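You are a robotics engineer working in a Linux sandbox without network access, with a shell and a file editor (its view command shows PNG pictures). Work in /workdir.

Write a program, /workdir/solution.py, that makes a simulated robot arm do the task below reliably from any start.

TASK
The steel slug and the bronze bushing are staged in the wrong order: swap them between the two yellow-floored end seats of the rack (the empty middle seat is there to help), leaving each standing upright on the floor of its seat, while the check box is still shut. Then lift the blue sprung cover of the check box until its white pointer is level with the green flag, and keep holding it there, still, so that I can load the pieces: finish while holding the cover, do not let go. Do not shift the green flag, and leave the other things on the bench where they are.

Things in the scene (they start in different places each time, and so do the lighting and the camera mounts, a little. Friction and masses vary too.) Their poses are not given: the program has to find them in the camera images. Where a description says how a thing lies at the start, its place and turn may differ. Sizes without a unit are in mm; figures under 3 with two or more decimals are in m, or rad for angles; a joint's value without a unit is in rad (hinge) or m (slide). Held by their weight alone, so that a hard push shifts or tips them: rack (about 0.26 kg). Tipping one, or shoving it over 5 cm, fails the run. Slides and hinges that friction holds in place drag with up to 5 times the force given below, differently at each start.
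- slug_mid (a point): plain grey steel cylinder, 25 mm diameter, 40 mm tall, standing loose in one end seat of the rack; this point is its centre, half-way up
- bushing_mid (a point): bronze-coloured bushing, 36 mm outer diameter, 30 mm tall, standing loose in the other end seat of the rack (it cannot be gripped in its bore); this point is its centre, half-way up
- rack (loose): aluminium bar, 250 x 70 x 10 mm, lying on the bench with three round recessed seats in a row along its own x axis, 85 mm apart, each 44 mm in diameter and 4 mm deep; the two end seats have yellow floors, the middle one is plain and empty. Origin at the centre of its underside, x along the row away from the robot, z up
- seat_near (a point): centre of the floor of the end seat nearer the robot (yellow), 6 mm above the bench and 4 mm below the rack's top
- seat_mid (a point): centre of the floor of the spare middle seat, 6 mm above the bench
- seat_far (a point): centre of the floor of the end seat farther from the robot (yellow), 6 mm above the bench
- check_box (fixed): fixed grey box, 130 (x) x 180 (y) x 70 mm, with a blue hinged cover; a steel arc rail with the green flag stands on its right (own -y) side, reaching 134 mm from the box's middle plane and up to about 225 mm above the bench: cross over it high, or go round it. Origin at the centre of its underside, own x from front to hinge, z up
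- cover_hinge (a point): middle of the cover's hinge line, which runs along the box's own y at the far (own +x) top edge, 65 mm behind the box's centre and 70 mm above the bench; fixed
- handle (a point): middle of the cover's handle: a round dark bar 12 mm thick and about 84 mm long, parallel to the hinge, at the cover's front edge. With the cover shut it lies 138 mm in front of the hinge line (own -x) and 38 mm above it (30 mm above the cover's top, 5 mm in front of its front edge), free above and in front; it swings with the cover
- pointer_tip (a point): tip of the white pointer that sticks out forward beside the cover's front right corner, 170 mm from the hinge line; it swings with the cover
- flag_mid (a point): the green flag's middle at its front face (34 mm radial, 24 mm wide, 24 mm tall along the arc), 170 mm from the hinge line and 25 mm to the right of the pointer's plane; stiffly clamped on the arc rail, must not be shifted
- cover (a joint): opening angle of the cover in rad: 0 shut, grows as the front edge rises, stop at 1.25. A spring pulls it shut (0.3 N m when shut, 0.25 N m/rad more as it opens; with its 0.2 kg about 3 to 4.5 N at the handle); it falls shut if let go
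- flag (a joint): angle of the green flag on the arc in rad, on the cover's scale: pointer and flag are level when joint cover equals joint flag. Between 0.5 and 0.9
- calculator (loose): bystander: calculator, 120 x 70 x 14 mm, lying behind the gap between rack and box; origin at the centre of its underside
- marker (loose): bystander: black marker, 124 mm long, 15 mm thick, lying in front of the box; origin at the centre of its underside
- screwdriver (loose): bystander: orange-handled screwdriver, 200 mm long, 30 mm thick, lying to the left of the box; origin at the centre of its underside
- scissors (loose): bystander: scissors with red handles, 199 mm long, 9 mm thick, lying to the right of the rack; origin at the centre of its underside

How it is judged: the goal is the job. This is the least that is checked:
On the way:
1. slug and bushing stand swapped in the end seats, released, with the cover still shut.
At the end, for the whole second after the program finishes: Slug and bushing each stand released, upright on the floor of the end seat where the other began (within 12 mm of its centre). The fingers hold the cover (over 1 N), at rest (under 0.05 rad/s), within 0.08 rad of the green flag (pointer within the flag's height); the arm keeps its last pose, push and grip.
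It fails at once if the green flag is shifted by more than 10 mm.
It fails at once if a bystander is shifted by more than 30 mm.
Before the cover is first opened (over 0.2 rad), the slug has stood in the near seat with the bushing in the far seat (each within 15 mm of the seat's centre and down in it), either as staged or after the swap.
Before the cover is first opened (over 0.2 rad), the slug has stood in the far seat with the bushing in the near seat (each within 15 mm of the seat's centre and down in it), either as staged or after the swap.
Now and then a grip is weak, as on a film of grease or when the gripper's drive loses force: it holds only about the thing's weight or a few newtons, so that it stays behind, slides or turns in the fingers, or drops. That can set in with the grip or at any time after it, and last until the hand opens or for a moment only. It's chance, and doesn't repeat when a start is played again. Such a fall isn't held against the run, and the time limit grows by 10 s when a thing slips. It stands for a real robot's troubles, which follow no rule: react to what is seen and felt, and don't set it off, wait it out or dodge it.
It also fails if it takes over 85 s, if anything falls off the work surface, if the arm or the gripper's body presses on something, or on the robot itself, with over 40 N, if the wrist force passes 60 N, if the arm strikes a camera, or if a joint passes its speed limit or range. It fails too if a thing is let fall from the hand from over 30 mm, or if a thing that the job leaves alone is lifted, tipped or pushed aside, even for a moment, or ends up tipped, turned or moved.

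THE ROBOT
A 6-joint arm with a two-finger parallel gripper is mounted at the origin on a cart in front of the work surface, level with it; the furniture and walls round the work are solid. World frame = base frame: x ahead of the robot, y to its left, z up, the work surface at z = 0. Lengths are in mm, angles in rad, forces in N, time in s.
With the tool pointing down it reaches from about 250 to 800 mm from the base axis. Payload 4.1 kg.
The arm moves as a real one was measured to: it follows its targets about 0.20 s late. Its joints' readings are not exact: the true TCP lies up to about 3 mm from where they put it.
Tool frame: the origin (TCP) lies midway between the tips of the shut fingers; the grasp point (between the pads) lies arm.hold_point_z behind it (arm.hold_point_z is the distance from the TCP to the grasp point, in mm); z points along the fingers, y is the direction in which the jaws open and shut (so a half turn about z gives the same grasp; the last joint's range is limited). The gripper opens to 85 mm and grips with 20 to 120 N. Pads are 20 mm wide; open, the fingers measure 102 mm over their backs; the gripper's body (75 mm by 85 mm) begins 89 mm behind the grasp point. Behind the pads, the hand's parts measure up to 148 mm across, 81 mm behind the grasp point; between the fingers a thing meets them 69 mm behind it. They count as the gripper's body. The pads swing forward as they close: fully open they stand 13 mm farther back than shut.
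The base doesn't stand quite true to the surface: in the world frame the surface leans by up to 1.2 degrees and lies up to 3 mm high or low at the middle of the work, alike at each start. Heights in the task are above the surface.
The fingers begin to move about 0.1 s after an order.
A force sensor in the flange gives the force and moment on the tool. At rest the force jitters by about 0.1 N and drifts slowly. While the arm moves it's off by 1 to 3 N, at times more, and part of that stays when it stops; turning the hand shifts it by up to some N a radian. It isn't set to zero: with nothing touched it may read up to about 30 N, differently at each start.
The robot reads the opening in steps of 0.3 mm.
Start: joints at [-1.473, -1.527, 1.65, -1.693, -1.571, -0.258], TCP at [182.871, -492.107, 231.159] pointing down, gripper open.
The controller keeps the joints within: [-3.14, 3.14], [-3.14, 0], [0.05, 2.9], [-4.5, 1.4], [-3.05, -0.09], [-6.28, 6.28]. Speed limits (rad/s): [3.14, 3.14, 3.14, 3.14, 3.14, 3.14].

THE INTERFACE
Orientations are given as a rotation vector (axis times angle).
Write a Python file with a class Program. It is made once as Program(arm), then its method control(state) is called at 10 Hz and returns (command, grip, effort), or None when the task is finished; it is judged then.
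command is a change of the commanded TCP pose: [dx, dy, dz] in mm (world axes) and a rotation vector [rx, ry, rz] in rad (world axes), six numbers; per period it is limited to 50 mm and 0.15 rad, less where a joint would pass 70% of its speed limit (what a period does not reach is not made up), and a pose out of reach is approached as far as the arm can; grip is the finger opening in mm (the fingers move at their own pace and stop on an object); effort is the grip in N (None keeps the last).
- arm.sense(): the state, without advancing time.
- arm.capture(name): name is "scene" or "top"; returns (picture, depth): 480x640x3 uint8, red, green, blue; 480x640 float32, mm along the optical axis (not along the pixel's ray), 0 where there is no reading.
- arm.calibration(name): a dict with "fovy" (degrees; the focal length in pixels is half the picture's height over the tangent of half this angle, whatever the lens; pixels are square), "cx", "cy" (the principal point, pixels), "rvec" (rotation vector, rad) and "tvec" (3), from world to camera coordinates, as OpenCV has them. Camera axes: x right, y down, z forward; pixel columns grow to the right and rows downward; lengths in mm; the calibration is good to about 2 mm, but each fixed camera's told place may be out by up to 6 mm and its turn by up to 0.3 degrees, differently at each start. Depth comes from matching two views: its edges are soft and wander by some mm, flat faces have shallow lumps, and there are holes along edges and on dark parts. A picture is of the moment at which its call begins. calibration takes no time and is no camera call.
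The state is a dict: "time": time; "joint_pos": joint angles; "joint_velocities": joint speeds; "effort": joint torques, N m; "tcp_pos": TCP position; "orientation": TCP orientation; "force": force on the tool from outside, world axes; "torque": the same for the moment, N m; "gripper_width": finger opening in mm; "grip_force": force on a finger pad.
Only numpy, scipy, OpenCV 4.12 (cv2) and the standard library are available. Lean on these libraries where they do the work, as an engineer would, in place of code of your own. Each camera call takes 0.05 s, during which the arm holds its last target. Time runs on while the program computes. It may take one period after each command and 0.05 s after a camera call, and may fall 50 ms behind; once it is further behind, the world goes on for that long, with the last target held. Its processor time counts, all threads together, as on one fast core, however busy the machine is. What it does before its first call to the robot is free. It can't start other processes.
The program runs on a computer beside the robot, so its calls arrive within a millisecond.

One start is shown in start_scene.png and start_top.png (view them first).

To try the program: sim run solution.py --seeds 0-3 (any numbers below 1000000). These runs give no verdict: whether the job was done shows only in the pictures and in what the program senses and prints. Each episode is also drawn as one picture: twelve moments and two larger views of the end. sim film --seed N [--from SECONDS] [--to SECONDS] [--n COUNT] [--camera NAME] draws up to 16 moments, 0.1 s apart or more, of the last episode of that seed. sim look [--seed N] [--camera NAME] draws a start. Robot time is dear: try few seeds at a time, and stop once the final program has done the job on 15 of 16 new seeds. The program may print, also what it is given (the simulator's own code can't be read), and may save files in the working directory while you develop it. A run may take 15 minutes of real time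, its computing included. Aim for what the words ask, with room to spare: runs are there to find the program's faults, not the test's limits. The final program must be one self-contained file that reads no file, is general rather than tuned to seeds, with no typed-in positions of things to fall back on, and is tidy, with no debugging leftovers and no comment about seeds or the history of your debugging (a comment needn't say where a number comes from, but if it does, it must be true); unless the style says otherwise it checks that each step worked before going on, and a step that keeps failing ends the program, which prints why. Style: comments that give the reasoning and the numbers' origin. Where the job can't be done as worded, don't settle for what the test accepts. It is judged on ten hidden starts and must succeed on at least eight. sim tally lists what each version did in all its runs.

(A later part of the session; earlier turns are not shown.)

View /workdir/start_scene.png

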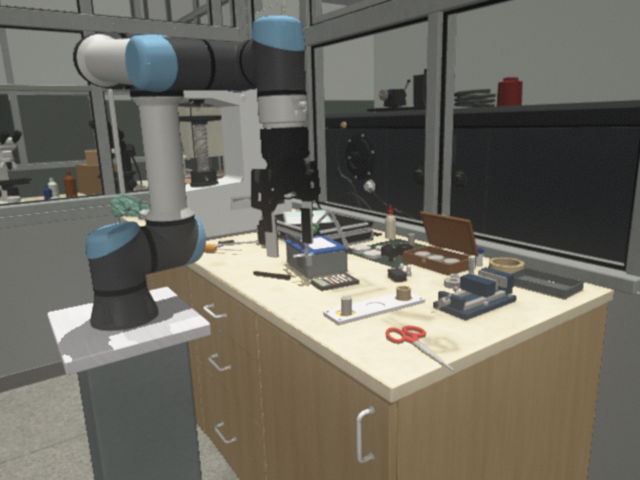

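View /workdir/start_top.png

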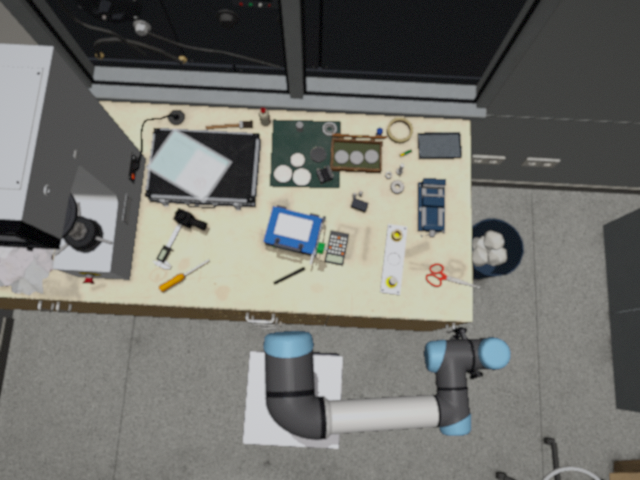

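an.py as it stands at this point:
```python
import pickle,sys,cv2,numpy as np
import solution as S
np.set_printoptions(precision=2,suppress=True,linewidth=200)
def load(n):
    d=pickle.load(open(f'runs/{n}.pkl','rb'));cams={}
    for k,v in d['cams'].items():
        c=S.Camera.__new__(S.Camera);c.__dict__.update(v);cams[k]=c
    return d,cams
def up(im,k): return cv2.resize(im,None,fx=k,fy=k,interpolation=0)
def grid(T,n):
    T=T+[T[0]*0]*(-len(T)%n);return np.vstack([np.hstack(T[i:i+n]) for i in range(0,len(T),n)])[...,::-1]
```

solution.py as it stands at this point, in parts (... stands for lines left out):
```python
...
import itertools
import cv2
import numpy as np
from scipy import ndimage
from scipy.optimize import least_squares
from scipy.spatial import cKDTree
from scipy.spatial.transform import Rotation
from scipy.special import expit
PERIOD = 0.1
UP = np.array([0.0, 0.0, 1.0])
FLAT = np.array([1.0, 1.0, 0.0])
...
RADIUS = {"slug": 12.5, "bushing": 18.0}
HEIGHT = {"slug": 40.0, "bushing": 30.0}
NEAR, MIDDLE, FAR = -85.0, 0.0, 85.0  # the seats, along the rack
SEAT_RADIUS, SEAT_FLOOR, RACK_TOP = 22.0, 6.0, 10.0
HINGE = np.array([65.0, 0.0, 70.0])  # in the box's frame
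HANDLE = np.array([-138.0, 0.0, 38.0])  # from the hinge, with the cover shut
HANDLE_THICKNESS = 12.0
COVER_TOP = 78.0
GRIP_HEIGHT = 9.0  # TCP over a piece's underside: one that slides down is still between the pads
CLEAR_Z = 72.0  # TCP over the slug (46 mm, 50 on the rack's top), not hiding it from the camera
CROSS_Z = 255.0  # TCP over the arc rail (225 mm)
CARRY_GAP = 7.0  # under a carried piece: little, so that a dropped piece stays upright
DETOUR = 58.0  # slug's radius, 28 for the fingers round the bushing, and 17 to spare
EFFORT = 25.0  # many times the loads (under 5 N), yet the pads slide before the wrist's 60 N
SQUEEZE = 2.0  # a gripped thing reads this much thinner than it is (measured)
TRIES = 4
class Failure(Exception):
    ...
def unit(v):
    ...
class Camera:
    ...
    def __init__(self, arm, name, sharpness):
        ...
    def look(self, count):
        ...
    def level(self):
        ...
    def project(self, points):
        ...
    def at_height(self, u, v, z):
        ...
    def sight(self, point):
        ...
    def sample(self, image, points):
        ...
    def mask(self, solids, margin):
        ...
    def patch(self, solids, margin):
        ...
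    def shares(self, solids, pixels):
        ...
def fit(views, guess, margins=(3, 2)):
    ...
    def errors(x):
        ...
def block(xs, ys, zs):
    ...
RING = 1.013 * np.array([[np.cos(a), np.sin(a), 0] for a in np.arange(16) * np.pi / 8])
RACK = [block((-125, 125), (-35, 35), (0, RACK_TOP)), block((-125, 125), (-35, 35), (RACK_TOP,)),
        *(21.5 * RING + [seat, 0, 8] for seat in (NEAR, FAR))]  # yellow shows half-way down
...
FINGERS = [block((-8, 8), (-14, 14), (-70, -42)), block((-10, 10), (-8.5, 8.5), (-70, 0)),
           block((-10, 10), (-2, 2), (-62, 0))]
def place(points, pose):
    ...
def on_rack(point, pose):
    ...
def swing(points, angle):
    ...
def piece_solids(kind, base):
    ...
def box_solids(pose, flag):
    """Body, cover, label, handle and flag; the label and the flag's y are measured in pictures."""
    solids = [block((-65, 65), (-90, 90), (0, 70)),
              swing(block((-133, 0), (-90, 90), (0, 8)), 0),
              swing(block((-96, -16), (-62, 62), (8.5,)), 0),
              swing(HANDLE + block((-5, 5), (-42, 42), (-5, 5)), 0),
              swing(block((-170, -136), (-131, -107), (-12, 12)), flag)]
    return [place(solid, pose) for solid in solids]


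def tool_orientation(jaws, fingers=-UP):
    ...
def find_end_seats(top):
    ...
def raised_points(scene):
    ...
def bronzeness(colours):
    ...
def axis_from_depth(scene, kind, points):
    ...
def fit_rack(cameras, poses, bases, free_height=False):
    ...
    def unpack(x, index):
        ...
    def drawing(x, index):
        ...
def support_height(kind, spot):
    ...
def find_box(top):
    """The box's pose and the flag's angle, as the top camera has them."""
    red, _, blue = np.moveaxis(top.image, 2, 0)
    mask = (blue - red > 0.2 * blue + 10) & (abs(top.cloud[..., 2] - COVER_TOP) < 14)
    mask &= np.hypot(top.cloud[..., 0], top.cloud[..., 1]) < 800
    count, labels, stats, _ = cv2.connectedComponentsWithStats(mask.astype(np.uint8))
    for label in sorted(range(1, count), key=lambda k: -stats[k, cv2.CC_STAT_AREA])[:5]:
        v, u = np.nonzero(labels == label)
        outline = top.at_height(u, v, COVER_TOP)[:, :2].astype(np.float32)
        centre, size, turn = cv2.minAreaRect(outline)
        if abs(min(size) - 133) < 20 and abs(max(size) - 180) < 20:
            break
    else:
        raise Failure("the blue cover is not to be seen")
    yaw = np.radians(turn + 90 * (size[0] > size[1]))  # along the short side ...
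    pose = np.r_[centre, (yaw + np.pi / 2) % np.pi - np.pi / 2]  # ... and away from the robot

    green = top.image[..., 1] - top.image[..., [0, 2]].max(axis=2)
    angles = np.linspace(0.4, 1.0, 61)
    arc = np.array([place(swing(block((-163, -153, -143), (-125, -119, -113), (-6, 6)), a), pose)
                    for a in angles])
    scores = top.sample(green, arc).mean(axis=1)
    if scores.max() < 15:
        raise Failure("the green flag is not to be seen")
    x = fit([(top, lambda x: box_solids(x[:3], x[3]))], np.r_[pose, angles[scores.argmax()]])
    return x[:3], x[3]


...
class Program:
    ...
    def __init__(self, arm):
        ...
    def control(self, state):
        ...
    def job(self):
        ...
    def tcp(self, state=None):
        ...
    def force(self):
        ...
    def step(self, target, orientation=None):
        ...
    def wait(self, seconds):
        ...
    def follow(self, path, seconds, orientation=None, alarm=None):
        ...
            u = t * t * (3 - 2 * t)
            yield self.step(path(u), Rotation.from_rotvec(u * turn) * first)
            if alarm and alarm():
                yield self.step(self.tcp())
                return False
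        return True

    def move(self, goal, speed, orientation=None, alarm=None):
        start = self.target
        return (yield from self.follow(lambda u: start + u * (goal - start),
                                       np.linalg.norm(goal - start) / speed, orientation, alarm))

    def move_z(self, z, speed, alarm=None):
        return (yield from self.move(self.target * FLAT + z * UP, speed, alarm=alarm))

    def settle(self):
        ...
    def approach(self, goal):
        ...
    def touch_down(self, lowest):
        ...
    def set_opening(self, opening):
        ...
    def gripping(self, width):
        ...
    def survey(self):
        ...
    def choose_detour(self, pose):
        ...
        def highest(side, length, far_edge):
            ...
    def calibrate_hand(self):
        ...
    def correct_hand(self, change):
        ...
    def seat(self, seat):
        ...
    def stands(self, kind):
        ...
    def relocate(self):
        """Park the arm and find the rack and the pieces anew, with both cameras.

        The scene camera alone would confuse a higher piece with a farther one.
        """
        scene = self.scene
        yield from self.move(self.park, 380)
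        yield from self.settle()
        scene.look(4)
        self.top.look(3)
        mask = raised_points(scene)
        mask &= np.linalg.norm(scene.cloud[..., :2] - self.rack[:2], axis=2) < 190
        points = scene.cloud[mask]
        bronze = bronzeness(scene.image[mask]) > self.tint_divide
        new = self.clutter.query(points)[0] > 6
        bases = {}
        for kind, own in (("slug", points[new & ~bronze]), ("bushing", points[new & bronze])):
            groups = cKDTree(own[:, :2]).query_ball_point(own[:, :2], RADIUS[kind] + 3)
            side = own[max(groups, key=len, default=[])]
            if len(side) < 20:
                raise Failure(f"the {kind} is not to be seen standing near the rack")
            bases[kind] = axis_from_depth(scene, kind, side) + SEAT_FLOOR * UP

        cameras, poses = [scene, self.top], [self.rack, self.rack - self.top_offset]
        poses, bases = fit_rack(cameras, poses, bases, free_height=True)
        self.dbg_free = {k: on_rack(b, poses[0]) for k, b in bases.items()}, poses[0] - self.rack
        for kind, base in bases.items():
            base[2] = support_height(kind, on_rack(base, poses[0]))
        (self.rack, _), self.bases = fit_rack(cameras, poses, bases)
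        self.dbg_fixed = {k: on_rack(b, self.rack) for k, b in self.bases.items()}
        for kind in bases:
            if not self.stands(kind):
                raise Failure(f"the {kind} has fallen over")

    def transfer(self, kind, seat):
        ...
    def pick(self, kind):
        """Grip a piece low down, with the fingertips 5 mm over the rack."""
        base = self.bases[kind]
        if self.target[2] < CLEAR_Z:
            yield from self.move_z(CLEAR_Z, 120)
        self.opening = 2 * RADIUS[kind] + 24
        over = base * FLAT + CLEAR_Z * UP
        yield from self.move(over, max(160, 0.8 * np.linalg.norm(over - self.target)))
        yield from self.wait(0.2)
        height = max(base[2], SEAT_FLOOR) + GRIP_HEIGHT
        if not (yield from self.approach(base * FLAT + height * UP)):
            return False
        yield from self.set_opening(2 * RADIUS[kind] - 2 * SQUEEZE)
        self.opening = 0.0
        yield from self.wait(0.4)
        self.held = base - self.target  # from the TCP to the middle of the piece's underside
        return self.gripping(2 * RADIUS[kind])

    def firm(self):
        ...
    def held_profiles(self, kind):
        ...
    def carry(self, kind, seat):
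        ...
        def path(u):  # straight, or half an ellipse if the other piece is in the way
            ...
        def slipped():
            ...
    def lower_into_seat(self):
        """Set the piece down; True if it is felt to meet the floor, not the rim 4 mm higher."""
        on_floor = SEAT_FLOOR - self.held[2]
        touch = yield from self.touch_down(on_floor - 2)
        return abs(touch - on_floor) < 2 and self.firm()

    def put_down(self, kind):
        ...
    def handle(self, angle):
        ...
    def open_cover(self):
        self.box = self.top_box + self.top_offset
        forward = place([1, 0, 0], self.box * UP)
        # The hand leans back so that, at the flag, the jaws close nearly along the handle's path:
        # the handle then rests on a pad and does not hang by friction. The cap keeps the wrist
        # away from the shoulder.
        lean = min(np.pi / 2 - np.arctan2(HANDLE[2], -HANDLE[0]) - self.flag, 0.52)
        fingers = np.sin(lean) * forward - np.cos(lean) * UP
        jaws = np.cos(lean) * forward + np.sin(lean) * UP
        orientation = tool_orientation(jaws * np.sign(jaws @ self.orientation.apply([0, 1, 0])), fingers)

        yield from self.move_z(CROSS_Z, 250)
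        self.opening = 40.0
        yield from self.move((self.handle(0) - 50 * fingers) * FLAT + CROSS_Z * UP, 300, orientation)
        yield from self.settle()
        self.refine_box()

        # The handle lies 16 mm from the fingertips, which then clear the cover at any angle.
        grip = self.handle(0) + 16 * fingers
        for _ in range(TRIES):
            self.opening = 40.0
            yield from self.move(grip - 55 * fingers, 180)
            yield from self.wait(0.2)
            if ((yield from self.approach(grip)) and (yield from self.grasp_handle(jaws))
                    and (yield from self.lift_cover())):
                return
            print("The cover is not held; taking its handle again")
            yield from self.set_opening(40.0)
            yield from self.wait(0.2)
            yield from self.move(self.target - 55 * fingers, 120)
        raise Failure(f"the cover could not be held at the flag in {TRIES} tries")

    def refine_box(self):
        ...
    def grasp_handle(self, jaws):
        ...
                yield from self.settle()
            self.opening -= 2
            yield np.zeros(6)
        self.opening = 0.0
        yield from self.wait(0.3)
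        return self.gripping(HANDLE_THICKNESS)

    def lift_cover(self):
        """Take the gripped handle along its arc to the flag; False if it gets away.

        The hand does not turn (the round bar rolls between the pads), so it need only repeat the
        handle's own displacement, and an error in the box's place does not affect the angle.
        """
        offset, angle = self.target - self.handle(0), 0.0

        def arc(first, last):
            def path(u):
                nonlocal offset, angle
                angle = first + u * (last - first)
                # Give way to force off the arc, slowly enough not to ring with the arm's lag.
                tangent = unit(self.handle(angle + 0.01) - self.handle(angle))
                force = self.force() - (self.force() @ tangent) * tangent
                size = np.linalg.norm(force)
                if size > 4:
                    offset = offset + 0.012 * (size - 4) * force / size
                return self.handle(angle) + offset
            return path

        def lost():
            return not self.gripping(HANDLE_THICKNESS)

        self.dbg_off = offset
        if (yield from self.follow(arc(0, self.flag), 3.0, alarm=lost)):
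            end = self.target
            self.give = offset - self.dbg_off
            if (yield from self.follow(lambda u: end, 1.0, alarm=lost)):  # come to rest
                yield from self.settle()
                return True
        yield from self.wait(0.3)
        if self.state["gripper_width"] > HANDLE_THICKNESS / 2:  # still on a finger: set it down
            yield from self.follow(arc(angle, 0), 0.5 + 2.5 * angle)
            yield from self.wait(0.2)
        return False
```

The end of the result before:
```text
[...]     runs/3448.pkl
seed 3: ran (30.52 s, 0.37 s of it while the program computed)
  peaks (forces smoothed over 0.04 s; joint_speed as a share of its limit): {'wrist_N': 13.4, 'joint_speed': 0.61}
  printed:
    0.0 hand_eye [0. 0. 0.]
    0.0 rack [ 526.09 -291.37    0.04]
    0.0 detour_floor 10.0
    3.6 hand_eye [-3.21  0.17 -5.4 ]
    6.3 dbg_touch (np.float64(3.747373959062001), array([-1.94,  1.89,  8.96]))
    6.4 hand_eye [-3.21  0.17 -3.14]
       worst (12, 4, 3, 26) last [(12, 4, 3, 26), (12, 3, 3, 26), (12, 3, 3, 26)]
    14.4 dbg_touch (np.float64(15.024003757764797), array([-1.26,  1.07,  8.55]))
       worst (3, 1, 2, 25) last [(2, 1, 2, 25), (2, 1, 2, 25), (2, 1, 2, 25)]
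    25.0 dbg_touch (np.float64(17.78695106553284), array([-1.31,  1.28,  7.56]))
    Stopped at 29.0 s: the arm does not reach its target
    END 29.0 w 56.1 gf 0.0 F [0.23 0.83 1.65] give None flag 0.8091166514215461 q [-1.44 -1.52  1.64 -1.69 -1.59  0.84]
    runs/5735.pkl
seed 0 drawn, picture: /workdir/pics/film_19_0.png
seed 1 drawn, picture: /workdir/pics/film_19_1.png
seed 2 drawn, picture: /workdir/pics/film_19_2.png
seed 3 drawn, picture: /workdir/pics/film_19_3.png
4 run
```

```bash
cd /workdir; cat > lg.py <<'E'
from an import *
for a in sys.argv[1:]:
    n,lo,hi=a.split(':');d,c=load(n);L=[l for l in d['log'] if float(lo)<l[0]<float(hi)]
    for l in L:print(round(l[0],2),l[1],l[2]-L[0][2],round(l[3],1),round(l[4],1))
    print()
E
python3 lg.py 3683:41:45 3448:41:44.5 5735:24:30
cat > a5.py <<'E'
from an import *
T=[]
for n in sys.argv[1:]:
    d,c=load(n);sc=c['scene'];u,v=sc.project(np.r_[d['rack'][:2],20]).astype(int)
    sh=[s for s in d['shots'] if s[0]=='scene']
    for s in (sh[0],sh[1],sh[3],sh[-1]):T.append(up(s[2][v-30:v+22,u-50:u+50],4))
cv2.imwrite('pics/A.png',grid(T,4))
E
python3 a5.py 3683 4363 3448 5735
```

View /workdir/pics/A.png

```text
41.03 [470.8  117.3   99.32] [0. 0. 0.] 38.0 0.0
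41.13 [470.83 117.3   99.32] [ 0.22  0.02 -0.03] 36.0 0.0
41.23 [470.82 117.32  99.31] [ 0.21 -0.22 -0.17] 33.9 0.0
41.33 [470.8  117.29  99.28] [ 0.17  0.02 -0.03] 32.1 0.0
41.43 [470.81 117.33  99.31] [ 0.29 -0.03 -0.23] 30.1 0.0
41.53 [470.81 117.32  99.29] [ 0.25 -0.15 -0.09] 28.1 0.0
41.63 [470.83 117.31  99.32] [ 0.22  0.19 -0.25] 26.0 0.0
41.73 [470.81 117.31  99.29] [ 0.05  0.05 -0.08] 24.0 0.0
41.83 [470.82 117.3   99.3 ] [ 0.33 -0.04 -0.03] 21.9 0.0
41.93 [470.82 117.3   99.3 ] [-0.12 -0.08 -0.01] 19.9 0.1
42.03 [470.36 117.24  98.83] [-7.59 -1.56  1.68] 18.1 3.1
42.13 [469.83 117.16  98.34] [-15.61  -3.27   4.13] 16.1 6.4
42.23 [469.6  117.12  98.29] [-8.6  -2.33  2.12] 16.1 3.8
42.33 [469.06 117.04  98.18] [ 0.68 -0.61 -0.25] 16.1 0.0
42.43 [468.01 116.91  97.61] [ 0.9  -0.31 -0.29] 16.1 0.0
42.53 [467.32 116.83  97.18] [ 0.65 -0.25 -0.23] 16.1 0.0
42.63 [467.03 116.78  97.02] [ 0.8  -0.36 -0.15] 16.1 0.0
42.73 [466.92 116.76  96.96] [ 0.91 -0.21 -0.33] 16.1 0.0
42.83 [466.86 116.76  96.93] [ 1.12 -0.32 -0.23] 14.0 0.0
42.93 [467.12 116.78  97.2 ] [ 5.45  0.72 -1.35] 12.0 1.8
43.03 [467.16 116.79  97.28] [ 4.67  0.58 -0.04] 10.5 20.0
43.13 [467.13 116.78  97.24] [4.02 0.44 0.44] 9.9 26.2
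43.23 [467.13 116.77  97.26] [4.01 0.59 0.32] 9.9 26.2
43.33 [467.13 116.79  97.25] [4.17 0.52 0.41] 9.9 26.2
43.43 [467.15 116.78  97.28] [4.3  0.71 0.04] 9.9 26.2
43.53 [467.15 116.8   97.37] [ 5.33  0.59 -1.61] 9.9 26.0
43.63 [467.14 116.86  97.64] [ 8.46  1.01 -6.59] 9.9 25.5
43.73 [467.4  116.87  98.54] [ 7.85  1.57 -6.7 ] 9.9 25.5
43.83 [467.84 116.92  99.95] [ 6.96  0.93 -7.01] 9.9 25.5
43.93 [468.45 117.   101.85] [ 5.4   0.38 -7.64] 9.9 25.6
44.03 [469.22 117.09 104.14] [ 2.05 -0.29 -6.56] 9.9 25.7
44.13 [470.19 117.22 106.89] [-2.36 -0.2  -5.71] 9.9 26.0
44.23 [471.36 117.35 110.  ] [-7.62 -1.04 -3.39] 9.9 26.3
44.33 [472.76 117.52 113.46] [-14.86  -1.85  -1.29] 9.9 26.7
44.43 [474.32 117.73 117.11] [-21.31  -1.84   2.77] 9.9 27.3
44.53 [476.16 117.97 121.13] [-28.24  -2.9    7.21] 9.9 27.9
44.63 [478.25 118.23 125.38] [-34.02  -4.51  10.58] 9.9 28.4
44.73 [480.59 118.56 129.85] [-38.75  -4.27  13.8 ] 9.9 28.8
44.83 [483.42 118.92 134.69] [-31.52  -2.75  11.68] 9.9 28.2
44.93 [486.33 119.28 139.39] [-26.66  -1.28   9.99] 9.9 27.8

41.09 [504.21 118.21  97.82] [0. 0. 0.] 40.0 0.0
41.19 [504.3  118.22  97.7 ] [-0.19 -0.38  0.31] 40.0 0.0
41.29 [504.35 118.21  97.67] [-0.11 -0.25  0.19] 38.0 0.0
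41.39 [504.35 118.22  97.64] [ 0.07 -0.18  0.08] 36.0 0.0
41.49 [504.38 118.23  97.65] [-0.1  -0.19  0.15] 33.9 0.0
41.59 [504.35 118.23  97.62] [-0.12 -0.28  0.01] 32.1 0.0
41.69 [504.38 118.22  97.65] [ 0.02 -0.36 -0.11] 30.1 0.0
41.79 [504.34 118.22  97.61] [-0.02 -0.19  0.21] 28.1 0.0
41.89 [504.37 118.2   97.63] [-0.2  -0.21 -0.07] 26.0 0.0
41.99 [504.39 118.24  97.66] [-0.05 -0.1   0.17] 24.0 0.0
42.09 [504.36 118.22  97.64] [-0.03 -0.28  0.04] 21.9 0.0
42.19 [504.37 118.21  97.64] [-0.14 -0.11  0.02] 19.9 0.0
42.29 [504.35 118.22  97.62] [-0.19 -0.23  0.07] 18.1 0.0
42.39 [504.36 118.21  97.62] [-0.13 -0.21 -0.02] 16.1 0.0
42.49 [504.36 118.21  97.62] [-0.12 -0.08  0.11] 14.0 0.0
42.59 [504.56 118.25  97.82] [ 3.55  0.45 -0.86] 12.0 1.4
42.69 [504.57 118.27  97.86] [2.48 0.23 0.25] 10.5 19.5
42.79 [504.55 118.24  97.84] [1.74 0.21 0.94] 9.9 26.1
42.89 [504.56 118.25  97.85] [1.86 0.34 0.81] 9.9 26.1
42.99 [504.56 118.25  97.89] [1.72 0.25 0.91] 9.9 26.1
43.09 [504.56 118.22  97.87] [1.91 0.13 0.64] 9.9 26.0
43.19 [504.57 118.25  97.98] [ 3.27  0.21 -1.16] 9.9 25.8
43.29 [504.59 118.27  98.3 ] [ 5.8   0.42 -5.66] 9.9 25.4
43.39 [504.89 118.31  99.34] [ 5.96  0.65 -5.88] 9.9 25.4
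43.49 [505.37 118.39 100.92] [ 5.17  0.61 -6.3 ] 9.9 25.4
43.59 [506.05 118.48 103.06] [ 3.98  0.4  -6.95] 9.9 25.4
43.69 [506.92 118.62 105.64] [ 1.03  0.48 -6.65] 9.9 25.5
43.79 [508.   118.78 108.7 ] [-2.42 -0.68 -4.91] 9.9 25.7
43.89 [509.28 118.99 112.11] [-7.41 -1.41 -3.69] 9.9 26.0
43.99 [510.83 119.26 115.92] [-12.89  -1.99  -1.17] 9.9 26.3
44.09 [512.64 119.58 120.01] [-19.77  -3.18   2.95] 9.9 26.9
44.19 [514.73 119.96 124.37] [-26.83  -3.89   6.71] 9.9 27.4
44.29 [517.13 120.34 129.05] [-32.89  -4.36  11.12] 9.9 27.9
44.39 [519.82 120.78 133.94] [-37.86  -4.35  14.9 ] 9.9 28.3
44.49 [523.   121.33 139.09] [-29.34  -3.16  11.49] 9.9 27.6

24.07 [ 614.46 -287.74   22.59] [0. 0. 0.] 33.7 25.0
24.17 [ 614.48 -287.75   21.94] [-0.04 -0.42 -0.01] 33.7 25.0
24.27 [ 614.44 -287.72   21.19] [-0.29  0.15  0.08] 33.7 25.0
24.37 [ 614.43 -287.73   20.48] [-0.26  0.1   0.27] 33.7 24.8
24.47 [ 614.4  -287.72   19.81] [-0.2  -0.24  0.48] 32.9 32.3
24.57 [ 614.4  -287.74   19.09] [-0.22  0.07  0.33] 32.9 32.3
24.67 [ 614.39 -287.7    18.4 ] [ 0.13 -0.17  0.27] 32.9 32.3
24.77 [ 614.39 -287.72   17.72] [-0.07 -0.17  0.12] 32.9 32.3
24.87 [ 614.35 -287.72   17.  ] [-0.16  0.14  0.15] 32.9 32.3
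24.97 [ 614.58 -287.93   16.71] [-1.04  0.81  7.23] 32.9 32.9
25.07 [ 614.79 -288.05   16.61] [-1.4   1.17 10.78] 32.9 33.2
25.17 [ 614.79 -288.04   16.72] [ 0.38 -0.11  5.1 ] 32.9 32.8
25.27 [ 614.48 -287.81   16.49] [0.01 0.23 1.72] 38.8 0.0
25.37 [ 614.47 -287.82   16.6 ] [0.13 0.18 2.07] 44.9 0.0
25.47 [ 614.48 -287.82   16.69] [0.05 0.29 1.78] 50.7 0.0
25.57 [ 614.47 -287.8    16.68] [-0.11  0.27  1.67] 56.1 0.0
25.67 [ 614.47 -287.81   16.72] [0.09 0.11 1.78] 56.1 0.0
25.77 [ 614.42 -287.77   16.87] [0.1  0.21 1.55] 56.1 0.0
25.87 [ 614.42 -287.74   18.71] [-0.07 -0.43  1.05] 56.1 0.0
25.97 [ 614.52 -287.74   24.3 ] [ 0.47 -0.14 -0.19] 56.1 0.0
26.07 [ 614.78 -287.82   33.71] [-0.14  0.35  0.21] 56.1 0.0
26.17 [ 615.09 -287.93   45.17] [0.54 0.13 1.51] 56.1 0.0
26.27 [ 615.33 -288.03   56.2 ] [0.05 0.11 1.88] 56.1 0.0
26.37 [ 615.52 -288.     64.19] [ 0.22 -0.36  1.44] 56.1 0.0
26.47 [ 615.54 -287.95   68.26] [0.07 0.31 1.5 ] 56.1 0.0
26.72 [ 615.13 -288.05   70.78] [0.48 0.14 1.  ] 56.1 0.0
26.82 [ 611.99 -289.38   72.  ] [1.5  0.49 0.94] 56.1 0.0
26.92 [ 602.23 -294.16   75.82] [1.55 1.04 0.28] 56.1 0.0
27.02 [ 584.01 -303.29   82.95] [1.21 0.35 0.74] 56.1 0.0
27.12 [ 557.56 -316.64   93.37] [1.43 0.34 1.06] 56.1 0.0
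27.22 [ 524.13 -333.47  106.47] [0.58 0.81 0.52] 56.1 0.0
27.32 [ 485.78 -352.51  121.29] [-0.21  0.96  1.22] 56.1 0.0
27.42 [ 444.89 -372.51  136.94] [0.93 0.82 0.98] 56.1 0.0
27.52 [ 402.95 -392.76  152.81] [-0.02  0.21 -0.59] 56.1 0.0
27.62 [ 360.75 -413.02  168.79] [ 1.99 -0.68  0.94] 56.1 0.0
27.72 [ 319.59 -432.5   184.25] [-0.04 -1.08  3.46] 56.1 0.0
27.82 [ 281.61 -450.17  198.52] [-0.12 -0.96  2.4 ] 56.1 0.0
27.92 [ 248.97 -465.02  210.76] [0.02 0.35 0.65] 56.1 0.0
28.02 [ 223.74 -476.2   220.22] [-0.95 -0.45  1.23] 56.1 0.0
28.12 [ 207.59 -483.1   226.22] [-0.53 -1.08  1.65] 56.1 0.0
28.22 [ 199.63 -486.35  229.15] [-0.24 -0.14  1.46] 56.1 0.0
28.32 [ 196.36 -487.62  230.38] [0.28 0.01 1.23] 56.1 0.0
28.42 [ 195.09 -488.09  230.85] [0.44 0.28 1.52] 56.1 0.0
28.52 [ 194.62 -488.29  231.04] [0.38 0.33 1.5 ] 56.1 0.0
28.62 [ 194.44 -488.35  231.09] [0.33 0.33 1.23] 56.1 0.0
28.72 [ 194.36 -488.38  231.14] [0.34 0.27 1.18] 56.1 0.0
28.82 [ 194.34 -488.39  231.15] [0.36 0.44 1.29] 56.1 0.0
28.92 [ 194.34 -488.39  231.12] [0.25 0.04 1.2 ] 56.1 0.0
29.02 [ 194.34 -488.36  231.14] [0.4  0.37 1.3 ] 56.1 0.0
```

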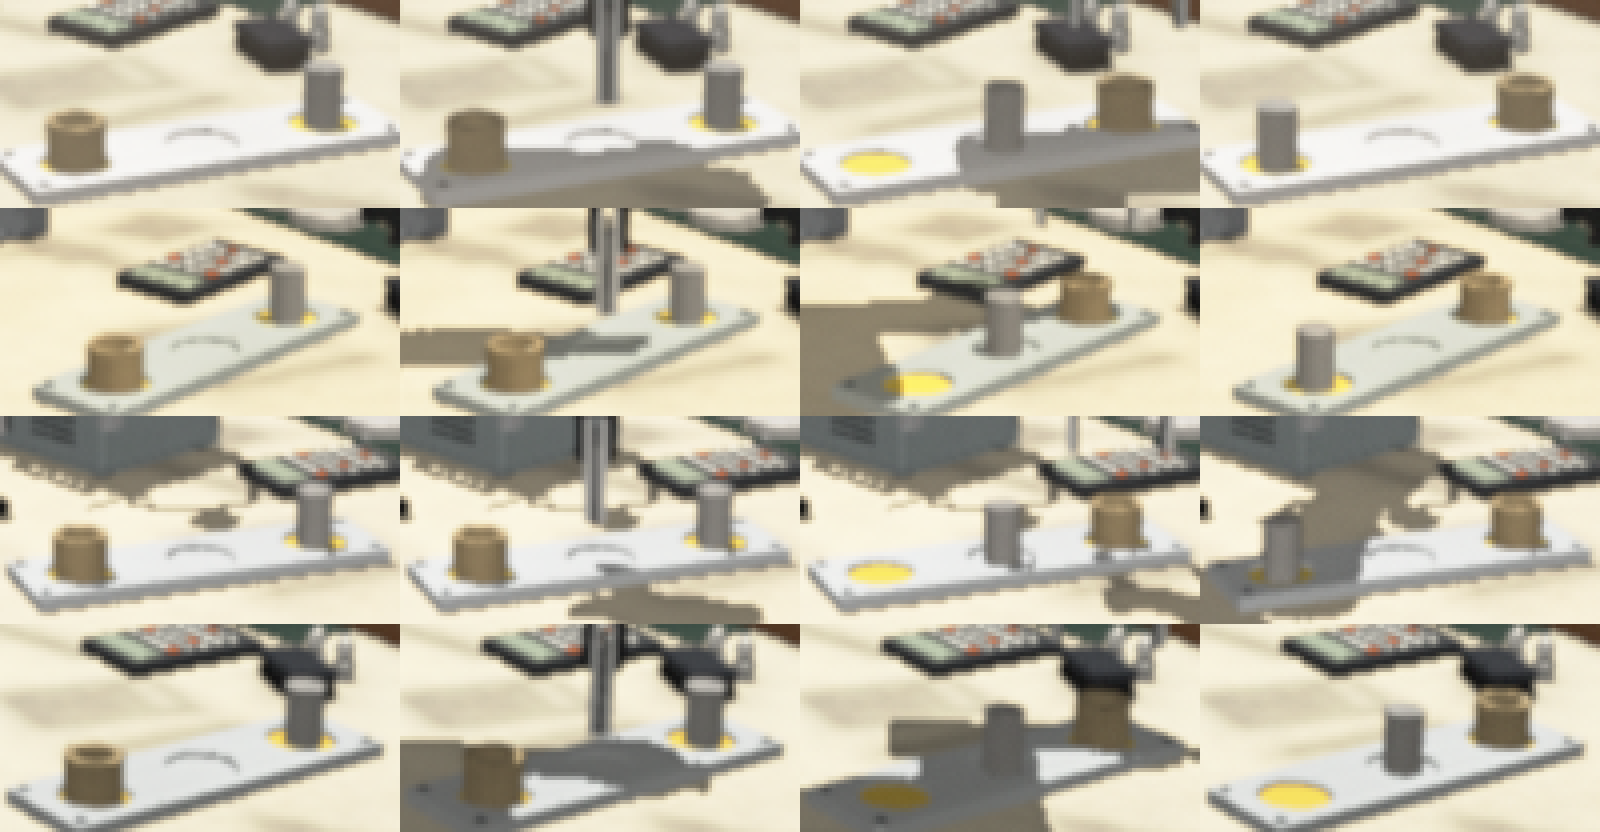

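```bash
cd /workdir; python3 - <<'E'
s=open('solution.py').read()
s=s.replace("self.move(self.park, 380)","self.move(self.park, 300)").replace("max(160, 0.8 * np.linalg.norm(over - self.target))","160 + 0.2 * np.linalg.norm(over - self.target)")
s=s.replace("""    def move(self, goal, speed, orientation=None, alarm=None):
""","""    def move(self, goal, speed, orientation=None, alarm=None):
        \"\"\"A straight move; a mean speed over 330 mm/s would pass the 50 mm allowed a period.\"\"\"
""")
s=s.replace("(yield from self.lift_cover())","(yield from self.lift_cover(fingers))").replace("def lift_cover(self):","def lift_cover(self, fingers):")
s=s.replace("""                if size > 4:
                    offset = offset + 0.012 * (size - 4) * force / size
                return self.handle(angle) + offset
""","""                if size > 3:
                    offset = offset + 0.025 * (size - 3) * force / size
                # The bar rolls up the pad that carries it, and would wedge if not followed.
                return self.handle(angle) + offset - angle * HANDLE_THICKNESS / 2 * fingers
""").replace("arc(0, self.flag), 3.0","arc(0, self.flag), 3.5").replace("abs(touch - on_floor) < 2 and","abs(touch - on_floor) < 2.2 and").replace("self.touch_down(on_floor - 2)","self.touch_down(on_floor - 2.2)")
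open('solution.py','w').write(s)
E
cat > a6.py <<'E'
from an import *
from solution import *
for n in sys.argv[1:]:
    d,c=load(n);sc=c['scene'];top=c['top']
    if 'box' not in d: continue
    sh=[s for s in d['shots'] if s[0]=='scene'];top.image=[s for s in d['shots'] if s[0]=='top'][0][2].astype('f4');sc.image=sh[-2][2].astype('f4')
    def sol(pose,f,q): return box_solids(pose,f)[:-1]+[place(swing(block((q[0],q[1]),(q[2]-12,q[2]+12),(-12,12)),f),pose)]
    b=d['box'];tb=d['top_box']
    x=fit([(sc,lambda x:sol(x[:3],x[3],x[6:])),(top,lambda x:sol(np.r_[x[4:6],x[2]],x[3],x[6:]))],np.r_[b,d['flag'],tb[:2],-170,-136,-119],(3,2,2))
    xs=fit([(sc,lambda x:box_solids(np.r_[x[:2],b[2]],x[2]))],np.r_[b[:2],d['flag']],(3,2,2))
    xt=fit([(top,lambda x:box_solids(x[:3],x[3]))],np.r_[tb,d['flag']],(3,2,2))
    sc.image=sh[-1][2].astype('f4');pose=np.r_[xs[:2],b[2]]
    def op(a): return [place(s,pose) for s in (block((-65,65),(-90,90),(0,70)),swing(block((-133,0),(-90,90),(0,8)),a[0]),swing(block((-170,-136),(-131,-107),(-12,12)),xs[2]))]
    a=fit([(sc,op)],[d['flag']],(3,2,2))
    print(n,'used %.3f free %.3f scene %.3f top %.3f cover %.3f'%(d['flag'],x[3],xs[2],xt[3],a[0]),x[6:],x[:2]-b[:2])
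E
python3 a6.py 3683 4363 3448;cat solution.py devtail.py > dev.py; sim run dev.py --seeds 3-6 | tee out.txt; python3 a6.py $(grep -o 'runs/[0-9]*' out.txt | cut -d/ -f2)
```

```text
3683 used 0.744 free 0.756 scene 0.739 top 0.753 cover 0.725 [-165.58 -139.16 -111.41] [0.18 0.9 ]
4363 used 0.693 free 0.685 scene 0.680 top 0.697 cover 0.683 [-165.76 -135.53 -111.28] [0.31 1.83]
3448 used 0.815 free 0.814 scene 0.804 top 0.816 cover 0.793 [-167.83 -138.58 -113.62] [0.56 1.22]
seed 3: ran (49.98 s, 0.43 s of it while the program computed)
  peaks (forces smoothed over 0.04 s; joint_speed as a share of its limit): {'wrist_N': 14.4, 'joint_speed': 0.61}
  printed:
    0.0 hand_eye [0. 0. 0.]
    0.0 rack [ 526.09 -291.37    0.04]
    0.0 detour_floor 10.0
    3.6 hand_eye [-3.09  0.3  -5.3 ]
    6.3 dbg_touch (np.float64(3.8320881524403134), array([-2.54,  2.06, 10.17]))
    6.4 hand_eye [-3.09  0.3  -3.13]
       worst (12, 3, 3, 26) last [(11, 4, 3, 26), (12, 3, 3, 26), (12, 3, 3, 26)]
    14.3 dbg_touch (np.float64(15.030824067224948), array([-1.55,  1.48,  8.17]))
       worst (2, 2, 2, 25) last [(2, 1, 2, 25), (2, 1, 2, 25), (2, 1, 2, 25)]
    25.1 dbg_touch (np.float64(15.530112445304468), array([-0.96,  1.  ,  5.86]))
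       worst (4, 0, 4, 26) last [(4, 0, 4, 26), (4, 0, 4, 26), (3, 0, 3, 26)]
    34.0 dbg_touch (np.float64(15.014038669492532), array([-1.68,  1.12, 10.22]))
    38.8 dbg_box (array([541.08, 218.37,  -0.1 ]), np.float64(0.8091166514215461), array([542.6 , 219.28,  -0.1 ,   0.79, 541.9 , 210.9 ]))
    END 48.5 w 9.945 gf 24.4 F [-6.48  2.87 -0.95] give [0.05 0.11 0.34] flag 0.7919054820586456 q [ 0.23 -1.55  2.01 -2.48 -1.72  1.86]
    runs/5735.pkl
seed 4: ran (50.89 s, 0.54 s of it while the program computed)
  peaks (forces smoothed over 0.04 s; joint_speed as a share of its limit): {'wrist_N': 22.69, 'joint_speed': 0.61}
  printed:
    0.0 hand_eye [0. 0. 0.]
    0.0 rack [ 447.96 -247.39   -0.21]
    0.0 detour_floor 10.0
    3.6 hand_eye [-6.27  0.13 -3.56]
    6.5 dbg_touch (np.float64(2.8098749124587683), array([-1.64,  1.17,  6.92]))
    6.6 hand_eye [-6.27  0.13 -0.37]
       worst (5, 0, 5, 26) last [(4, 0, 4, 26), (4, 0, 4, 26), (4, 0, 4, 26)]
    14.5 dbg_touch (np.float64(14.7804641949579), array([-0.98,  0.85,  6.55]))
       worst (4, 1, 2, 25) last [(3, 1, 1, 25), (3, 1, 2, 25), (3, 1, 2, 25)]
    25.2 dbg_touch (np.float64(16.12686326053782), array([-0.11,  1.22,  5.62]))
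       worst (3, 1, 2, 23) last [(1, 0, 1, 23), (2, 0, 2, 23), (2, 0, 2, 23)]
    34.1 dbg_touch (np.float64(14.738644467430614), array([-0.7 ,  0.82,  4.45]))
    38.4 dbg_box (array([516.27, 151.42,   0.18]), np.float64(0.9150825746227609), array([514.6 , 154.36,   0.18,   0.92, 512.44, 151.76]))
    42.1 dbg_x ('centre', np.float64(-8.21672453974899), 4.025, array([-10.43,  -2.51,   4.51]))
    END 49.4 w 9.945 gf 24.4 F [-7.92  0.05  0.28] give [-0.3   0.05  0.73] flag 0.9154432419027317 q [-0.   -1.64  2.01 -2.29 -1.5   1.4 ]
    runs/2603.pkl
seed 5: ran (49.98 s, 0.38 s of it while the program computed)
  peaks (forces smoothed over 0.04 s; joint_speed as a share of its limit): {'wrist_N': 21.41, 'joint_speed': 0.56}
  printed:
    0.0 hand_eye [0. 0. 0.]
    0.0 rack [ 497.26 -107.43   -0.11]
    0.0 detour_floor 13.040569
    3.8 hand_eye [ 1.07  4.07 -4.6 ]
    6.3 dbg_touch (np.float64(4.901916414533543), array([-2.47,  0.65,  7.2 ]))
    6.4 hand_eye [ 1.07  4.07 -3.5 ]
       worst (20, 6, 11, 26) last [(18, 3, 12, 26), (19, 3, 12, 26), (19, 3, 11, 26)]
    14.2 dbg_touch (np.float64(15.389185462581722), array([-1.25,  0.31,  6.76]))
       worst (7, 0, 7, 25) last [(7, 0, 7, 25), (7, 0, 7, 25), (7, 0, 7, 25)]
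    25.8 dbg_touch (np.float64(14.672103758542367), array([-2.79,  2.03, 16.34]))
       worst (9, 6, 6, 26) last [(8, 1, 5, 26), (8, 2, 5, 26), (6, 1, 3, 26)]
    34.6 dbg_touch (np.float64(15.500120601018967), array([-0.64,  0.76,  6.  ]))
    38.8 dbg_box (array([555.64, 191.02,  -0.04]), np.float64(0.7401212210031227), array([556.91, 193.55,  -0.04,   0.73, 552.18, 187.4 ]))
    END 48.5 w 9.945 gf 24.5 F [-7.28 -0.17 -1.33] give [-0.2  -0.08  0.4 ] flag 0.7338212076931466 q [ 0.14 -1.59  2.07 -2.55 -1.66  1.73]
    runs/3622.pkl
seed 6: ran (50.14 s, 0.49 s of it while the program computed)
  peaks (forces smoothed over 0.04 s; joint_speed as a share of its limit): {'wrist_N': 14.58, 'joint_speed': 0.59}
  printed:
    0.0 hand_eye [0. 0. 0.]
    0.0 rack [ 496.68 -267.94   -0.06]
    0.0 detour_floor 10.0
    3.7 hand_eye [ 0.15  3.   -0.94]
    6.6 dbg_touch (np.float64(2.9118122495547327), array([-2.54,  2.35,  8.9 ]))
    6.7 hand_eye [0.15 3.   2.15]
       worst (3, 1, 2, 26) last [(2, 1, 2, 26), (3, 1, 2, 26), (3, 1, 2, 26)]
    14.6 dbg_touch (np.float64(15.031380984454007), array([-1.4 ,  1.93, 10.55]))
       worst (3, 0, 3, 25) last [(2, 0, 2, 25), (2, 0, 2, 25), (2, 0, 2, 25)]
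    25.4 dbg_touch (np.float64(15.4555313193374), array([-0.81,  1.88,  7.73]))
       worst (3, 1, 2, 26) last [(2, 0, 2, 26), (2, 0, 2, 26), (2, 0, 2, 26)]
    34.3 dbg_touch (np.float64(15.076635155510827), array([-1.1 ,  0.93,  8.88]))
    39.0 dbg_box (array([528.32, 188.72,  -0.18]), np.float64(0.6491988688477226), array([529.68, 190.75,  -0.19,   0.63, 528.2 , 181.99]))
    END 48.6 w 9.945 gf 24.7 F [-6.3   2.6  -2.52] give [0.31 0.13 0.12] flag 0.6344615103735554 q [ 0.21 -1.64  2.14 -2.54 -1.76  1.92]
    runs/8632.pkl
seed 3 drawn, picture: /workdir/pics/film_23_3.png
seed 4 drawn, picture: /workdir/pics/film_23_4.png
seed 5 drawn, picture: /workdir/pics/film_23_5.png
seed 6 drawn, picture: /workdir/pics/film_23_6.png
4 run
5735 used 0.792 free 0.782 scene 0.772 top 0.801 cover 0.772 [-159.42 -133.96 -111.85] [1.19 0.65]
2603 used 0.915 free 0.909 scene 0.914 top 0.918 cover 0.889 [-166.41 -137.63 -113.52] [-0.81  1.6 ]
3622 used 0.734 free 0.723 scene 0.718 top 0.741 cover 0.725 [-164.26 -137.82 -111.1 ] [0.95 1.4 ]
8632 used 0.634 free 0.620 scene 0.621 top 0.622 cover 0.620 [-169.15 -136.48 -112.66] [0.86 1.2 ]
```

```bash
cd /workdir; sed -i 's/(-131, -107)/(-124, -100)/; s/(-125, -119, -113)/(-118, -112, -106)/' solution.py; sed -i 's/(-131,-107)/(-124,-100)/' a6.py
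cat > inj.py <<'E'
_B3=Program
class Program(_B3):
    n=0;loose=0;cnt=0
    def carry(s,kind,seat):
        s.n+=1;s.cnt=0
        if not hasattr(s,'plan'):
            r=np.random.default_rng(abs(int(s.arm.calibration('top')['tvec'][1]*1000))+SALT)
            s.plan={1:r.integers(8,14),3:r.integers(9,27)} if r.random()<.6 else {2:r.integers(9,27),'c':r.integers(8,38)}
            print('plan',s.plan)
        for c in (g:=_W(super().carry(kind,seat))):
            s.cnt+=1
            if s.plan.get(s.n)==s.cnt: s.loose=4;s.lw=s.state['gripper_width']+4;print('inject',kind,on_rack(s.tcp(),s.rack))
            yield c
        return g.v
    def lift_cover(s,f):
        k=0
        for c in (g:=_W(super().lift_cover(f))):
            k+=1
            if s.plan.get('c')==k: s.loose=6;s.lw=60 if k%2 else 20;del s.plan['c'];print('inject cover',s.lw)
            yield c
        return g.v
    def control(s,st):
        r=super().control(st)
        if r and s.loose: s.loose-=1;r=(r[0],max(r[1],s.lw),r[2])
        return r
class _W:
    def __init__(s,g):s.g=g
    def __iter__(s): s.v=yield from s.g
SALT=0
E
cat solution.py devtail.py inj.py > dev.py; sim run dev.py --seeds 7-10 | grep -v -e hand_eye -e worst -e dbg_box -e detour
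```

```text
seed 7: stopped at 56.72 s: the force at the wrist passed 60 N (56.72 s, 0.82 s of it while the program computed)
  peaks (forces smoothed over 0.04 s; joint_speed as a share of its limit): {'wrist_N': 60.27, 'joint_speed': 0.6}
  printed:
    0.0 rack [ 497.15 -269.3    -0.14]
    6.4 dbg_touch (np.float64(2.602875001547541), array([-3.8 ,  2.8 , 14.03]))
    plan {2: np.int64(12), 'c': np.int64(23)}
    14.4 dbg_touch (np.float64(14.82096478878699), array([-1.13,  0.67,  7.26]))
    inject bushing [-83.14 -12.52  25.93]
    The bushing slipped
    22.3 dbg_touch (np.float64(26.367262299873033), array([-2.89,  2.84,  8.67]))
    25.6 rack [ 497.74 -269.64   -0.14]
    25.6 dbg_free ({'slug': array([-0.06,  1.16,  5.58]), 'bushing': array([-72.42, -24.77,   6.23])}, array([ 0.58, -0.31,  0.  ]))
    25.6 dbg_fixed {'slug': array([-0.19,  1.28,  6.  ]), 'bushing': array([-73.31, -26.55,  10.  ])}
    36.3 dbg_touch (np.float64(15.807591784171196), array([-1.16,  1.37,  9.1 ]))
    45.2 dbg_touch (np.float64(14.865577815983665), array([-1.28,  0.93,  8.55]))
    inject cover 60
seed 8: ran (43.47 s, 1.47 s of it while the program computed)
  peaks (forces smoothed over 0.04 s; joint_speed as a share of its limit): {'wrist_N': 21.2, 'joint_speed': 0.55}
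  printed:
    0.0 rack [ 501.61 -142.15    0.14]
    6.8 dbg_touch (np.float64(0.8039252509104013), array([-3.71,  1.73, 10.44]))
    plan {1: np.int64(9), 3: np.int64(9)}
    inject slug [-80.96   0.15  25.92]
    The slug slipped
    13.9 dbg_touch (np.float64(22.386712784314447), array([-4.06,  1.72, 12.76]))
    17.5 rack [ 501.97 -142.35    0.14]
    17.5 dbg_free ({'bushing': array([81.85,  0.02,  8.27]), 'slug': array([-74.45,  -2.75,   6.1 ])}, array([ 0.35, -0.19,  0.  ]))
    17.5 dbg_fixed {'bushing': array([81.9 ,  0.32,  8.  ]), 'slug': array([-75.15,  -3.5 ,   8.  ])}
    25.9 rack [ 502.12 -142.33    0.14]
    25.9 dbg_free ({'bushing': array([81.9 ,  0.11,  8.28]), 'slug': array([-75.06,  -2.63,   6.08])}, array([ 0.11, -0.02,  0.  ]))
    25.9 dbg_fixed {'bushing': array([81.97,  0.48,  8.  ]), 'slug': array([-74.81,  -2.42,   6.  ])}
    34.3 rack [ 502.13 -142.38    0.14]
    34.3 dbg_free ({'bushing': array([81.85,  0.04,  8.35]), 'slug': array([-75.73,  -2.55,   6.23])}, array([-0.03, -0.1 ,  0.  ]))
    34.3 dbg_fixed {'bushing': array([82.07,  0.49,  8.  ]), 'slug': array([-75.42,  -2.3 ,   6.  ])}
    The slug slipped
    40.3 dbg_touch (np.float64(12.84755835768883), array([0.46, 0.18, 0.35]))
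    Stopped at 41.8 s: the slug did not reach its seat in 4 tries
    END 41.8 w 44.88 gf 0.0 F [ 0.49 -0.04 -0.49] give None flag 0.776641826739911 q [-0.65 -1.56  2.12 -2.11 -1.58  1.56]
    runs/1802.pkl
seed 9: ran (79.63 s, 1.03 s of it while the program computed)
  peaks (forces smoothed over 0.04 s; joint_speed as a share of its limit): {'wrist_N': 17.77, 'joint_speed': 0.57}
  printed:
    0.0 rack [ 491.72 -223.05    0.14]
    6.7 dbg_touch (np.float64(1.860355590325679), array([-2.83,  2.32, 12.91]))
    plan {1: np.int64(12), 3: np.int64(9)}
    inject slug [-48.56   1.22  26.03]
    The slug slipped
    13.6 dbg_touch (np.float64(26.33090060723437), array([-2.09,  1.72,  7.18]))
    17.1 rack [ 492.31 -223.34    0.14]
    17.1 dbg_free ({'bushing': array([83.26, -0.29,  6.44]), 'slug': array([-22.22,  -1.2 ,   6.63])}, array([ 0.52, -0.29, -0.  ]))
    17.1 dbg_fixed {'bushing': array([83.83,  0.44,  6.  ]), 'slug': array([-21.66,  -0.63,  10.  ])}
    25.6 dbg_touch (np.float64(15.137355619347968), array([-1.16,  1.14, 11.6 ]))
    inject bushing [83.74 -0.4  25.88]
    The bushing slipped
    33.4 dbg_touch (np.float64(24.607161000515177), array([-2.14,  1.37,  9.48]))
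    37.1 rack [ 492.13 -223.53    0.14]
    37.1 dbg_free ({'bushing': array([87.95, -2.05,  6.47]), 'slug': array([-1.16, -1.  ,  7.27])}, array([-0.18, -0.26, -0.  ]))
    37.1 dbg_fixed {'bushing': array([88.78, -0.91,  6.  ]), 'slug': array([0.66, 0.59, 6.  ])}
    The bushing slipped
    43.4 dbg_touch (np.float64(12.52004415593851), array([0.22, 0.25, 0.38]))
    54.1 dbg_touch (np.float64(15.047269279299694), array([-1.42,  1.95, 11.11]))
    62.9 dbg_touch (np.float64(15.36400030028949), array([-0.17,  0.76,  4.87]))
    70.8 dbg_x ('centre', np.float64(-5.4911889853784075), 4.025, array([-7.17, -0.03,  1.85]))
    END 78.1 w 9.945 gf 24.4 F [-6.06  3.41 -1.31] give [-0.14  0.52  0.58] flag 0.8204417238221889 q [-0.04 -1.65  2.09 -2.46 -1.58  1.6 ]
    runs/6617.pkl
seed 10: ran (8.74 s, 0.24 s of it while the program computed)
  peaks (forces smoothed over 0.04 s; joint_speed as a share of its limit): {'wrist_N': 1.09, 'joint_speed': 0.59}
  printed:
    0.0 rack [ 477.25 -172.85   -0.18]
    7.1 dbg_touch (np.float64(-2.129198447030352), array([ 0.47, -0.42, -0.33]))
    Stopped at 7.2 s: the fingers do not find the floor of the middle seat
    END 7.2 w 0.0 gf 0.0 F [ 0.17  0.06 -0.26] give None flag 0.8300087319066248 q [-0.62 -1.34  2.05 -2.27 -1.58  1.58]
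    runs/1698.pkl
seed 7 drawn, picture: /workdir/pics/film_27_7.png
seed 8 drawn, picture: /workdir/pics/film_27_8.png
seed 9 drawn, picture: /workdir/pics/film_27_9.png
seed 10 drawn, picture: /workdir/pics/film_27_10.png
4 run
```

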